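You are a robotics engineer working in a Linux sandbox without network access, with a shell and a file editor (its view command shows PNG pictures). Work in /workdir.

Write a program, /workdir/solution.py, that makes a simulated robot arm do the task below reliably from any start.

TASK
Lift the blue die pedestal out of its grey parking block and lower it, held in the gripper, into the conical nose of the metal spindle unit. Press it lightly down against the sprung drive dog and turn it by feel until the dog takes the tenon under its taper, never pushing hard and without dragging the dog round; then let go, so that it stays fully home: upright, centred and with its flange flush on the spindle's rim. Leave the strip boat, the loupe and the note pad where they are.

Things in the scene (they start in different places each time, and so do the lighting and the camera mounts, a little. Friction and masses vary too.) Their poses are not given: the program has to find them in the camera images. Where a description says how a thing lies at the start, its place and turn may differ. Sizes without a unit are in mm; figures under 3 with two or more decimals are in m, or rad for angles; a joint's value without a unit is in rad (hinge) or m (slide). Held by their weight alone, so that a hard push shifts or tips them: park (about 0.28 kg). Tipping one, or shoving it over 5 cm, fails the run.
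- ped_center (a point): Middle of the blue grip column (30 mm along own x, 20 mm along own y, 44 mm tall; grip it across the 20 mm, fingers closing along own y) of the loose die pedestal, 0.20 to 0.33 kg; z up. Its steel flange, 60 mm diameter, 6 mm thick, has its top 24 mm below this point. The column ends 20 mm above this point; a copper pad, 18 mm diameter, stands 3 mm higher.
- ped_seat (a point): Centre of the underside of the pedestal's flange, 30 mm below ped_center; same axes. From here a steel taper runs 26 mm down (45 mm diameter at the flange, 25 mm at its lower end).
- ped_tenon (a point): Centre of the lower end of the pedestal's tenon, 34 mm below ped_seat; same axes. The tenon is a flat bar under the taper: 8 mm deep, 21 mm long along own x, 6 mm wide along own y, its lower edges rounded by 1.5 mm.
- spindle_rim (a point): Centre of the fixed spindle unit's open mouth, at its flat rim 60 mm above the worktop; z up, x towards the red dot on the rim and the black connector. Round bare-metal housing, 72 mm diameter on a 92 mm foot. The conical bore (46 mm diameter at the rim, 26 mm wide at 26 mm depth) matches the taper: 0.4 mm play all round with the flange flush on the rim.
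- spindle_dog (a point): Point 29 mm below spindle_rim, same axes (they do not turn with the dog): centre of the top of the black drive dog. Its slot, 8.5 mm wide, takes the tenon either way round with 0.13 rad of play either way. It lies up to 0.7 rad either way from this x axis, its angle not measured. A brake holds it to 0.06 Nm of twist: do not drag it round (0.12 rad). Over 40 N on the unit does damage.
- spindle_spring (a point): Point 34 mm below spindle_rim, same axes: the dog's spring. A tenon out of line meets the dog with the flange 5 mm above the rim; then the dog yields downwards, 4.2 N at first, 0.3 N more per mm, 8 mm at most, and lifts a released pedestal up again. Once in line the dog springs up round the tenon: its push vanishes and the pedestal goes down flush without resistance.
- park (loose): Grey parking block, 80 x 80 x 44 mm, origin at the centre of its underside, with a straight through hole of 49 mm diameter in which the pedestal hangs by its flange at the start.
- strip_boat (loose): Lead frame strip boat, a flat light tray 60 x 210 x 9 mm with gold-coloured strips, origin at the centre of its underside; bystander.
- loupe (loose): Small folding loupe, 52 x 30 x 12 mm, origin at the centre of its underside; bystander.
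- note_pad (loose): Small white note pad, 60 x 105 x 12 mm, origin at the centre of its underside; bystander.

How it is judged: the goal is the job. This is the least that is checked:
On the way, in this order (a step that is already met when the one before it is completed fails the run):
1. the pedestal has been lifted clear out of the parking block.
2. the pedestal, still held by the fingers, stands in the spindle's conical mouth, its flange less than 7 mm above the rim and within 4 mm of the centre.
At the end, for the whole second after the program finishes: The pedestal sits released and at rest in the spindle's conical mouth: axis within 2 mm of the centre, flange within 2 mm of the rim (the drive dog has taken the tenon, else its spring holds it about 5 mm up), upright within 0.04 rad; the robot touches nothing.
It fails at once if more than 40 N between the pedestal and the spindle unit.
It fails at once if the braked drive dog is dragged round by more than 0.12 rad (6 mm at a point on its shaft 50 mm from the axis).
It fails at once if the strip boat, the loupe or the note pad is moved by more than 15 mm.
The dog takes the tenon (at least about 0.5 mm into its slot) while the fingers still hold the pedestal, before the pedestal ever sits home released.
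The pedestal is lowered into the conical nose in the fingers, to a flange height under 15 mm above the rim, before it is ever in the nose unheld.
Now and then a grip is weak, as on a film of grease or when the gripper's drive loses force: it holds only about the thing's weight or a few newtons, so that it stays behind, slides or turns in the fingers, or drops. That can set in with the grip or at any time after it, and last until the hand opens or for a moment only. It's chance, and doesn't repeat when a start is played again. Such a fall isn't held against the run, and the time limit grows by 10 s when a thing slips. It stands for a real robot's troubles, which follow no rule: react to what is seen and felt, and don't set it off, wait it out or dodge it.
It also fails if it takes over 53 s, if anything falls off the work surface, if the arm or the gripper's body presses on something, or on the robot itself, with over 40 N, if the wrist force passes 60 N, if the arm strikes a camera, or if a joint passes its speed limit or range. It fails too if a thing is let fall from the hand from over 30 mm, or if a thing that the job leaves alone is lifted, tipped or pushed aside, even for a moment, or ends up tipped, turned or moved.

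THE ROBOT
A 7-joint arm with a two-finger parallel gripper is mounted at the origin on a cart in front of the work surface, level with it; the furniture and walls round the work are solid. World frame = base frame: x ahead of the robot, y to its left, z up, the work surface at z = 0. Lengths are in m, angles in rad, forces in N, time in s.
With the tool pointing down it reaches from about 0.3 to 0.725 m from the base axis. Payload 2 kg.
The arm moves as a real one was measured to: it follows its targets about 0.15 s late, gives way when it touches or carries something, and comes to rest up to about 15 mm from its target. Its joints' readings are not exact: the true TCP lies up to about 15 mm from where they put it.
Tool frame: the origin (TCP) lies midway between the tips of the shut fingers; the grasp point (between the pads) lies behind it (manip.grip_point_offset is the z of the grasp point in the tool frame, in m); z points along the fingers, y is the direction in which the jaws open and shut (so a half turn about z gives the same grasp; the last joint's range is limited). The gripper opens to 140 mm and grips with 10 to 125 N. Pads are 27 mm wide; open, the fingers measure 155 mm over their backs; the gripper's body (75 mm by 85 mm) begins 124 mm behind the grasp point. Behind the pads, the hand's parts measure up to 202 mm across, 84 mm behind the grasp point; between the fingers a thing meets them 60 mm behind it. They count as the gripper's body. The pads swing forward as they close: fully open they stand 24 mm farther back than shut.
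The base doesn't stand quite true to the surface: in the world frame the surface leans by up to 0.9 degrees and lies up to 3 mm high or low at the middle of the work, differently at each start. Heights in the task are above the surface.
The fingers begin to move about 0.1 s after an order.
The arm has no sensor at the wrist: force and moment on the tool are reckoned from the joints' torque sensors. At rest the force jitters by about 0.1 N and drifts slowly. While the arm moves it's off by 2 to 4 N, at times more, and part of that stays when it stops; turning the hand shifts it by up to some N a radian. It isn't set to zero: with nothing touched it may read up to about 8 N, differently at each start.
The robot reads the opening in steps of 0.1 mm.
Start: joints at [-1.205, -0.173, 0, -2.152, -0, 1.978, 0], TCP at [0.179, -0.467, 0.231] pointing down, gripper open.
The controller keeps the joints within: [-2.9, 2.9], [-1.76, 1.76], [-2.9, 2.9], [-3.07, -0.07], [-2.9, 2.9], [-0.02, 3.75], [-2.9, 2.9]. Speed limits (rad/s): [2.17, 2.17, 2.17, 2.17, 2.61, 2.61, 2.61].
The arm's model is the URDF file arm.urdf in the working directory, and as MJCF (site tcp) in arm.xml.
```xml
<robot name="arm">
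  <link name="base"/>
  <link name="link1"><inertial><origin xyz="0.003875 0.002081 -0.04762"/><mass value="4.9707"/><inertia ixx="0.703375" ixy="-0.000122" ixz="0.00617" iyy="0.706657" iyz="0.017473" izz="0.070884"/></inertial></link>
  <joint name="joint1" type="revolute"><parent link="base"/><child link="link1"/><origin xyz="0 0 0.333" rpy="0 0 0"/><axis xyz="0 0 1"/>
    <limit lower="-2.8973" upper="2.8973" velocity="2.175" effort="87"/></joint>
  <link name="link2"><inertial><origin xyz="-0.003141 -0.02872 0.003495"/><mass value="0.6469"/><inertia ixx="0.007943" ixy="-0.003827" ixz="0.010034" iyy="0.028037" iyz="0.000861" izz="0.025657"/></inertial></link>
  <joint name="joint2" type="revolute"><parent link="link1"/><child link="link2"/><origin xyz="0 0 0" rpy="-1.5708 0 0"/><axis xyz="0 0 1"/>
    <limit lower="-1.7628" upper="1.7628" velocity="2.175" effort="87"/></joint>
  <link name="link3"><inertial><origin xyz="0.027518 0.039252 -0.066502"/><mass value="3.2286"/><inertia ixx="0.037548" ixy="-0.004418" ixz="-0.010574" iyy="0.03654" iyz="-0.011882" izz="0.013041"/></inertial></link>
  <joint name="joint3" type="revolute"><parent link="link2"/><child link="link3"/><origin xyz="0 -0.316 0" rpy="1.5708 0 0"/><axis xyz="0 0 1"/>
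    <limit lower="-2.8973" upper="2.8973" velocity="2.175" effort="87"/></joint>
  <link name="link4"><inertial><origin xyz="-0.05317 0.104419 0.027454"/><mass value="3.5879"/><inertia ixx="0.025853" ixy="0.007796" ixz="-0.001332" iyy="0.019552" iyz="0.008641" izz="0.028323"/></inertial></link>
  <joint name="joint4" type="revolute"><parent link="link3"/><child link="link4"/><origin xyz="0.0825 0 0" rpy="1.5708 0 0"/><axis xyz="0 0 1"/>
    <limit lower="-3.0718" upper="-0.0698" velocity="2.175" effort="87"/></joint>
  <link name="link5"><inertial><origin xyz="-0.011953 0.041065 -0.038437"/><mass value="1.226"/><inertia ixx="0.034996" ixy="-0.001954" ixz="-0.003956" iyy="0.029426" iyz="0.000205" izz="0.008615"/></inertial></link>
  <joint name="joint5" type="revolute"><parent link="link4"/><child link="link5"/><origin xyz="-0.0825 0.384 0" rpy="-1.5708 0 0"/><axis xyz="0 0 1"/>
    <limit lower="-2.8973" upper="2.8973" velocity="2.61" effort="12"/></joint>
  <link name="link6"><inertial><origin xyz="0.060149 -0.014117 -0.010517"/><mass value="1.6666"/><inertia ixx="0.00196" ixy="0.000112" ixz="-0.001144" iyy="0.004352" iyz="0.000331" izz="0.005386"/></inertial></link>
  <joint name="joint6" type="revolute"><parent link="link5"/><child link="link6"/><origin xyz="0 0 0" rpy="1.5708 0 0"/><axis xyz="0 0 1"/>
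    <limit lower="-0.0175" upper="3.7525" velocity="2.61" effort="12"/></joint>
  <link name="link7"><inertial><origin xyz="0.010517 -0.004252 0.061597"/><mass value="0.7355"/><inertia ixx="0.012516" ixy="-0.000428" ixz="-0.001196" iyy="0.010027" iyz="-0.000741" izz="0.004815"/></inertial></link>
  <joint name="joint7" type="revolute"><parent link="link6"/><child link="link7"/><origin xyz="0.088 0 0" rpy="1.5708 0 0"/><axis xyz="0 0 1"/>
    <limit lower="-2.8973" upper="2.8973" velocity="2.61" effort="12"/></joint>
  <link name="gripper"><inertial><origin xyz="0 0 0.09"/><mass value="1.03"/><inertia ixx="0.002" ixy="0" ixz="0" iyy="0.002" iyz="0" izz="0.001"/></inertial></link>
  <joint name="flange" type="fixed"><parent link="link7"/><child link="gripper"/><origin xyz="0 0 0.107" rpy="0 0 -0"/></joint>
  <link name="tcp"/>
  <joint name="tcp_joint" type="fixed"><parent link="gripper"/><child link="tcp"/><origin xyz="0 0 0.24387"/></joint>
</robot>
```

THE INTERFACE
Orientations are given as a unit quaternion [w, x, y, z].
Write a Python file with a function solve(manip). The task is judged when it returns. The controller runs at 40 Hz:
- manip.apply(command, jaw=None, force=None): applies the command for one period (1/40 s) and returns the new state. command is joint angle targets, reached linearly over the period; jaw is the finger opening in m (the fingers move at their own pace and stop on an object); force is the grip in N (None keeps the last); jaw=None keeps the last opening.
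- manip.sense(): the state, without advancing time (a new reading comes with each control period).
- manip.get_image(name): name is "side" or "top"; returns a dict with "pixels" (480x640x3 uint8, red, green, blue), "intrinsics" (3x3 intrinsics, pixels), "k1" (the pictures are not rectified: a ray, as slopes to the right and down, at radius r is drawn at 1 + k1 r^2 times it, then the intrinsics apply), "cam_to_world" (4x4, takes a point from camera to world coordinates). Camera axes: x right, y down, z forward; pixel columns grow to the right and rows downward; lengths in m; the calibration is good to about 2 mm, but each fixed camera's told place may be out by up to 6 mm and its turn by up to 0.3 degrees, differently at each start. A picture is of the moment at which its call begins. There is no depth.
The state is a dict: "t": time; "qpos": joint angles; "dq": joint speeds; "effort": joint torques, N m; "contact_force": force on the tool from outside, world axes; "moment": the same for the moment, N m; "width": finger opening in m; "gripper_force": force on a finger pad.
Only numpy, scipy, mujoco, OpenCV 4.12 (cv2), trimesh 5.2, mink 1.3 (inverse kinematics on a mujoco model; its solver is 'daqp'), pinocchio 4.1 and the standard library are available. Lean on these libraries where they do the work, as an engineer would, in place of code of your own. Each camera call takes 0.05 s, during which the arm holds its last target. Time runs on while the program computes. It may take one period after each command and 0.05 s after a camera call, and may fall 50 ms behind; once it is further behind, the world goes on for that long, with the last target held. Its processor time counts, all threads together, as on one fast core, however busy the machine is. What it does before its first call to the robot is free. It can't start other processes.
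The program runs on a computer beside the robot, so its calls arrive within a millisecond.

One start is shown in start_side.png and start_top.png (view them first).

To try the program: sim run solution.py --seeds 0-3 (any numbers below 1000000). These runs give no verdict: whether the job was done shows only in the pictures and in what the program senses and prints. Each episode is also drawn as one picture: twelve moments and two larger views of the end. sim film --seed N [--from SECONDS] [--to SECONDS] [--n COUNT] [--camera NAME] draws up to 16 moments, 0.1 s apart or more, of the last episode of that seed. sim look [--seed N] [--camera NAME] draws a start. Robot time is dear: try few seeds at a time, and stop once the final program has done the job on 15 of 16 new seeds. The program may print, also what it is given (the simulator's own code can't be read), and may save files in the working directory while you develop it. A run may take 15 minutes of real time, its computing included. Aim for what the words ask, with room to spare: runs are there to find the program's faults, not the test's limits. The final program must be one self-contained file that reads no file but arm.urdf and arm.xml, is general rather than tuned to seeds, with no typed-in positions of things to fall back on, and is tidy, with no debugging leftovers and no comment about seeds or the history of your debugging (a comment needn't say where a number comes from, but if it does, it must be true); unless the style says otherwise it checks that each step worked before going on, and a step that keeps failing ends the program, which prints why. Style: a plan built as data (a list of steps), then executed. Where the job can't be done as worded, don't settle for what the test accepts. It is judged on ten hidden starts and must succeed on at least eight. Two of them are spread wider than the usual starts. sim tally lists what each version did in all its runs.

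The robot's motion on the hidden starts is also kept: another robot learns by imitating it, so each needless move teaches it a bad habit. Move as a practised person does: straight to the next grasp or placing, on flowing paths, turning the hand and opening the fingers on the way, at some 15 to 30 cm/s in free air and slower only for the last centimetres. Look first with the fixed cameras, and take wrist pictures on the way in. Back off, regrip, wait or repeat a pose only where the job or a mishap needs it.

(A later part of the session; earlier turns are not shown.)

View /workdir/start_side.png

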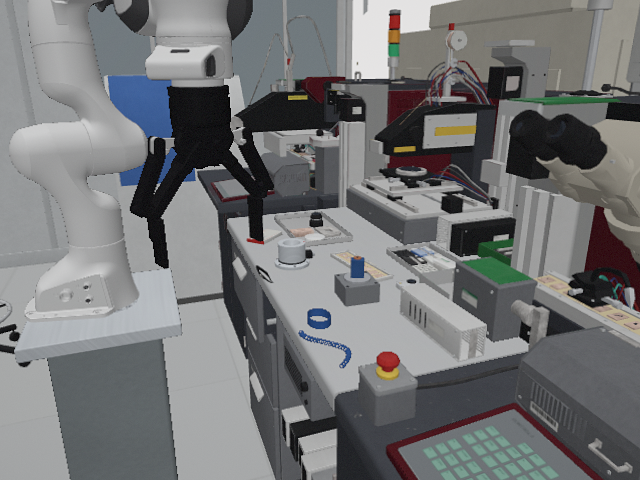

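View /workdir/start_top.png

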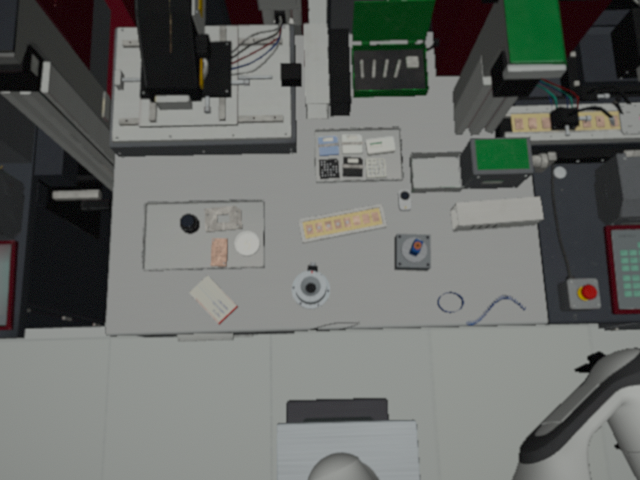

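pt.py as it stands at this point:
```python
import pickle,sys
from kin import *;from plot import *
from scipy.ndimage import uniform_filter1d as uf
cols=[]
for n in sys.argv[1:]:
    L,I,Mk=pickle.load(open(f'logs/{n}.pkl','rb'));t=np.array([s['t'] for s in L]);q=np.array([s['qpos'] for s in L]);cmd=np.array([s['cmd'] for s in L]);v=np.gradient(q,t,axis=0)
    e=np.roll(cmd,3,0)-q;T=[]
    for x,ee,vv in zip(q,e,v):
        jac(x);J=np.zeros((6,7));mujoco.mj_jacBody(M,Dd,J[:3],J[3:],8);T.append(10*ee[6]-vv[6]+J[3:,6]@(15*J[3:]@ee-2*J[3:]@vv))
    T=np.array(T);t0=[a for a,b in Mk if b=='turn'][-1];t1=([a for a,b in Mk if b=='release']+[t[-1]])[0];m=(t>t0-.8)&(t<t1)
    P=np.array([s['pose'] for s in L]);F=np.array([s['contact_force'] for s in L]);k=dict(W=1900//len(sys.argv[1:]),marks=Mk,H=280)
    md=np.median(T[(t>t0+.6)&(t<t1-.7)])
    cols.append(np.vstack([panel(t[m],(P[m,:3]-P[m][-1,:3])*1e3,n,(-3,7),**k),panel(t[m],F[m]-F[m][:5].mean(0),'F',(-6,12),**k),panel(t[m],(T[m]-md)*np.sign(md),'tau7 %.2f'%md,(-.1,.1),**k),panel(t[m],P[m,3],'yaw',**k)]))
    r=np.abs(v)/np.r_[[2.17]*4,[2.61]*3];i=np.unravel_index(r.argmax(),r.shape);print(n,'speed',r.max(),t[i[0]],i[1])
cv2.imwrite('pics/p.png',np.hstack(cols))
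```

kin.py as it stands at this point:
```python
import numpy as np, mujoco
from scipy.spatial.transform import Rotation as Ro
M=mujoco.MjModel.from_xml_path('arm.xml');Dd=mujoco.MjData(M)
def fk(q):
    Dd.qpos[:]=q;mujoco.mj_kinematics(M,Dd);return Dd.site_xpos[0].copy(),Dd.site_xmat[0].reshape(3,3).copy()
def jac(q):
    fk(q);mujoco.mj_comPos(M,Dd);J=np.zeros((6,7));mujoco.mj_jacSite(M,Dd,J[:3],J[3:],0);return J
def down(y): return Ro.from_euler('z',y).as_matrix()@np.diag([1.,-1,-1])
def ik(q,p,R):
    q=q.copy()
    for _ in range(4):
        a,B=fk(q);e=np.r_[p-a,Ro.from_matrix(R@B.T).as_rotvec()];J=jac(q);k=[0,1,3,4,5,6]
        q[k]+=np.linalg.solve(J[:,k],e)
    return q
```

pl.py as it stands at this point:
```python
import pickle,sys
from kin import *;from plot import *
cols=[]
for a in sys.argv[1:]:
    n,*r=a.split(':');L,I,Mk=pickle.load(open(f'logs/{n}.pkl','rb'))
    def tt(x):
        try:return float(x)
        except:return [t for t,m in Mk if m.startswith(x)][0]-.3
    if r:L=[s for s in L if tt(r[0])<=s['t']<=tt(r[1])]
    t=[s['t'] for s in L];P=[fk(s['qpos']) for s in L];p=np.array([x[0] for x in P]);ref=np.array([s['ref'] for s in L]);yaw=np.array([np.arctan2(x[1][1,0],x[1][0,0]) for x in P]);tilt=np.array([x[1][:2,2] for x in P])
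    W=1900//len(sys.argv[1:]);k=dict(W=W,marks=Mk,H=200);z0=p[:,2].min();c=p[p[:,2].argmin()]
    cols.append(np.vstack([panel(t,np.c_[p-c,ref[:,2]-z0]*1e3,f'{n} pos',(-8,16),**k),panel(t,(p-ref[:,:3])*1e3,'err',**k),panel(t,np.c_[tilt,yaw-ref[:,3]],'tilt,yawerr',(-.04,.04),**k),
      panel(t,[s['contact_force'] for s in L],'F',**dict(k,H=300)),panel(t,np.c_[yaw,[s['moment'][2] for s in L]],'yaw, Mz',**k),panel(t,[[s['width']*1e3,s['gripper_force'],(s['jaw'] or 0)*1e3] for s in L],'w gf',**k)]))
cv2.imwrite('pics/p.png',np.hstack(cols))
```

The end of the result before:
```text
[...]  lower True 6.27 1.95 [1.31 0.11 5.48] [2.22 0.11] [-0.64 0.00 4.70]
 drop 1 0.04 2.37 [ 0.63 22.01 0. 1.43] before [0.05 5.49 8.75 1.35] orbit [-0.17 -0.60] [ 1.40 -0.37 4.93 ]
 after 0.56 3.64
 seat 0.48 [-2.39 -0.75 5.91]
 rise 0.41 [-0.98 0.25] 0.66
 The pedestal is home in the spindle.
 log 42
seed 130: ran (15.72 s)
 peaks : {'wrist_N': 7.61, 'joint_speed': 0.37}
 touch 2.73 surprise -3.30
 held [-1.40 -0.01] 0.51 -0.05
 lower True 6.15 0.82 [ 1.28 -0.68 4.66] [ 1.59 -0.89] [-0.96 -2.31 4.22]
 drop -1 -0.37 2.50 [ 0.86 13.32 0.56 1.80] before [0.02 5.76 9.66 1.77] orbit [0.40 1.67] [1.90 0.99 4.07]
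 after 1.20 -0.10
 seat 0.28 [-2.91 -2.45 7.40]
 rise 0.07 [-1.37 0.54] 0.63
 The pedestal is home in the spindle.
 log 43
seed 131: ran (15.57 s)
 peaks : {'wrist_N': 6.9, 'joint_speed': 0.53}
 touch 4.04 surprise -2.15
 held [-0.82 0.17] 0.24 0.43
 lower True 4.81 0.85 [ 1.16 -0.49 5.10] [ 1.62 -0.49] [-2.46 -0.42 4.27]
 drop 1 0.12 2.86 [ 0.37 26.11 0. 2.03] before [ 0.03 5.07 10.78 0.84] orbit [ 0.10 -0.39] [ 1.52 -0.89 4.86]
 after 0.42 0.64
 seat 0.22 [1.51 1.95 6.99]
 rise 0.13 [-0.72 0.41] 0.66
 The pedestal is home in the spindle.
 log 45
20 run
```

```bash
cd /workdir; python3 pt.py 38 44 35 29 26 >/dev/null; cp pics/p.png pics/p2.png; python3 pl.py 44:lower:11 26:lower:10
cat > rg.py <<'E'
import pickle,re
exec(open('solution.py').read())
from kin import fk
np.set_printoptions(precision=1,suppress=True,linewidth=150)
R=[]
for n in range(26,46):
    L,I,Mk=pickle.load(open(f'logs/{n}.pkl','rb'));T=lambda m:[a for a,b in Mk if b==m][0];at=lambda t:[s for s in L if s['t']<=t][-1]['pose']
    top,e=Picture(I[0][2]),Picture(I[1][2]);ped=find_pedestal(top,PARK_TOP);sp=find_spindle(top)
    s,side=I[2][1],Picture(I[2][2]);p,Rr=fk(s['qpos']);fs,_=finger_shift(side,e,p,Rr,s['width']);cs,_=column_shift(side,np.r_[ped[:2],PARK_TOP],ped[2]);so=np.linalg.pinv(side.slopes(p))@fs
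    s,side=I[4][1],Picture(I[4][2]);p,Rr=fk(s['qpos']);a=at(T('lower'));sh,_=column_shift(side,p+so-TIP_HEIGHT*UP,a[3]);seat=p+so-TIP_HEIGHT*UP
    err=(at(T('release'))-a)[:2]*1e3;H=side.slopes(p);c=-sh[0]*H[0,:2]/(H[0,:2]@H[0,:2])*1e3
    # column against the spindle's expected pixel, shifted as the pedestal was
    d=side.project(np.r_[sp[:2],seat[2]])+cs-side.project(seat)-sh;c2=d[0]*H[0,:2]/(H[0,:2]@H[0,:2])*1e3
    u=H[0,:2]/np.linalg.norm(H[0,:2]);R.append([err@u,err@[-u[1],u[0]],c@u,c2@u,*(sp-ped)[:2]*1e3]);print(n,np.array(R[-1]))
R=np.array(R)
for k in(2,3):g=R[:,0]@R[:,k]/(R[:,k]@R[:,k]);print(g,R[:,0].std(),(R[:,0]-g*R[:,k]).std(),np.abs(R[:,0]-g*R[:,k]).max())
E
python3 rg.py
```

View /workdir/pics/p.png

View /workdir/pics/p2.png

```text
26 [  8.8   3.8   4.7   5.  107.1 309.9]
27 [  3.5   2.6   2.2   4.1 -72.7 161.4]
28 [  -0.2   -2.4   -1.    -0.5   39.6 -151.7]
29 [  -2.1   -3.2   -7.7   -4.4 -154.1 -302. ]
30 [  3.2   4.4   2.7   5.3 -37.2 220.6]
31 [  3.1   4.    0.1   2.7 -49.6 200.7]
32 [  2.9   2.9   1.    3.3 -60.9 111.6]
33 [   1.3   -3.9   -0.6    0.7   92.2 -175.6]
34 [  -1.1   -6.9   -2.3   -0.3  148.6 -333.8]
35 [  2.2   2.7   2.6   5.2 -18.1 244.4]
36 [   0.5   -2.3   -1.1    0.2   89.9 -161.2]
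37 [  -2.5   -4.    -3.4   -4.    14.4 -304.6]
38 [  4.8   5.5   4.1   1.3  21.  288.6]
39 [  -0.4   -3.     0.1    0.4   66.7 -186.9]
40 [  -0.9   -3.2   -3.    -0.8  -46.8 -179.9]
41 [  -3.3   -3.6   -3.8   -3.7  -70.4 -286.4]
42 [  2.2   2.2   2.5   1.7  12.3 205.9]
43 [  3.    3.2   3.6   3.8  46.  185.3]
44 [  3.4   2.9   3.5   3.2  19.8 190.4]
45 [  2.8   0.5   2.    2.6  87.4 103.6]
0.819201723142407 2.7919151029027116 1.3878154463805252 4.979329431283324
0.8806841192855173 2.7919151029027116 1.4960118445319865 4.42908948740843
numpy/_core/fromnumeric.py:3860: RuntimeWarning: Mean of empty slice.
  return _methods._mean(a, axis=axis, dtype=dtype,
numpy/_core/_methods.py:144: RuntimeWarning: invalid value encountered in scalar divide
  ret = ret.dtype.type(ret / rcount)
Traceback (most recent call last):
  File "/workdir/pt.py", line 13, in <module>
    cols.append(np.vstack([panel(t[m],(P[m,:3]-P[m][-1,:3])*1e3,n,(-3,7),**k),panel(t[m],F[m]-F[m][:5].mean(0),'F',(-6,12),**k),panel(t[m],(T[m]-md)*np.sign(md),'tau7 %.2f'%md,(-.1,.1),**k),panel(t[m],P[m,3],'yaw',**k)]))
                                               ~~~~^^^^^^^
IndexError: index -1 is out of bounds for axis 0 with size 0
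```

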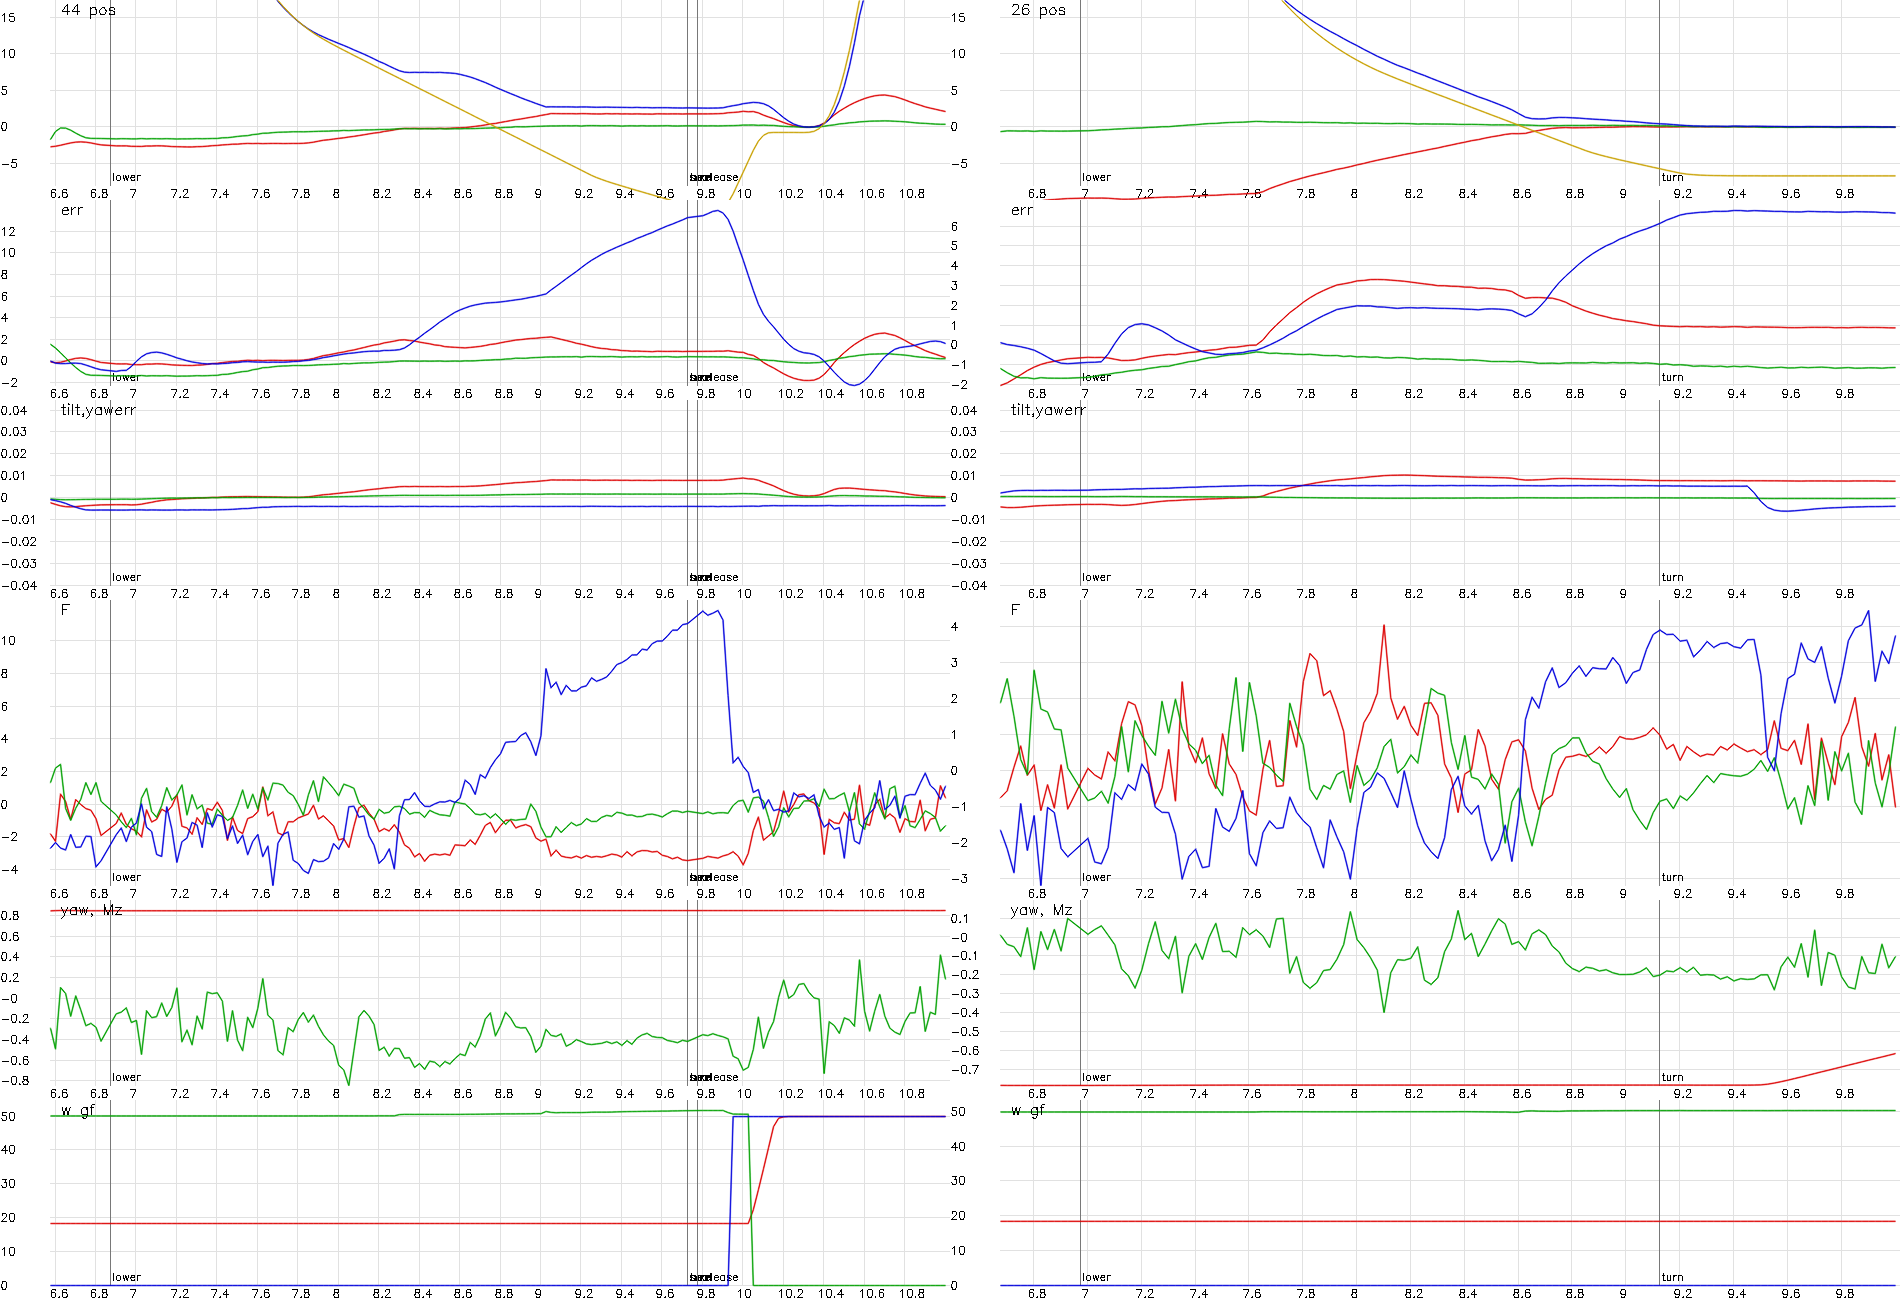

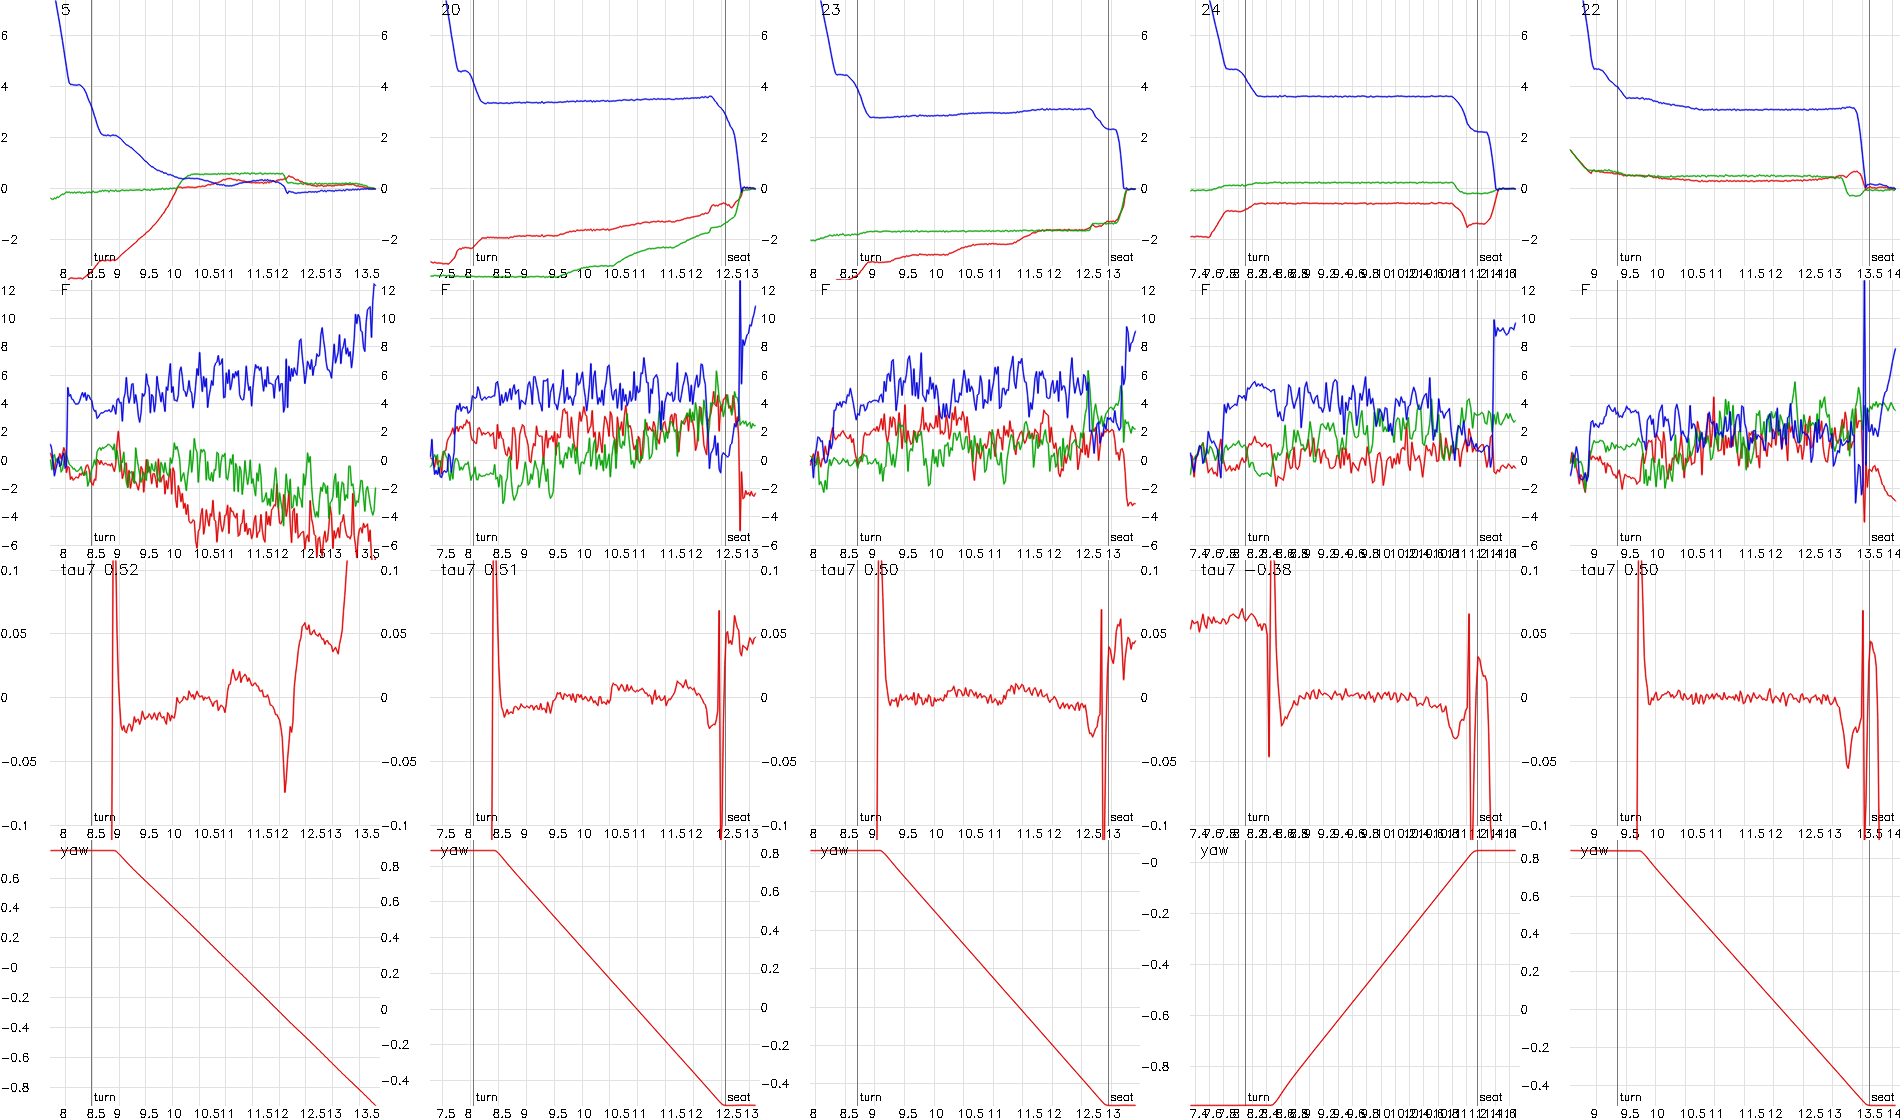

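```bash
cd /workdir; cat > rg2.py <<'E'
import pickle
exec(open('solution.py').read())
np.set_printoptions(precision=1,suppress=True,linewidth=150)
A=[];b=[];O=[]
for n in range(14,46):
    L,I,Mk=pickle.load(open(f'logs/{n}.pkl','rb'));T=lambda m:[a for a,b in Mk if b==m][0];at=lambda t:[s for s in L if s['t']<=t][-1]
    if n==18:continue
    g=at(T('carry'));h=at(T('lower'));f=at(T('release'));ped=find_pedestal(Picture(I[0][2]),PARK_TOP)
    e=(f['pose']-h['ref'])[:2]*1e3;a0,a1=[np.arctan2(x['pose'][1],x['pose'][0]) for x in(g,f)]
    A.append((turn_z(a1)-turn_z(a0))[:2,:2]);b.append(e);O.append(turn_z(-a0)@(g['ref'][:3]-np.r_[ped[:2],PARK_TOP+TIP_HEIGHT])*1e3)
A=np.vstack(A);b=np.concatenate(b);x=np.linalg.lstsq(A,b,rcond=None)[0];r=(b-A@x).reshape(-1,2);print(x,b.reshape(-1,2).std(0),r.mean(0),r.std(0),np.abs(r).max(0),np.mean(O,0),np.std(O,0))
E
python3 rg2.py
```

```text
[ 4. -8.] [3.7 1.7] [ 0.6 -0.6] [1.  1.1] [4.1 2.9] [ 3.2 -7.4  5.7] [4.1 5.  2.5]
```

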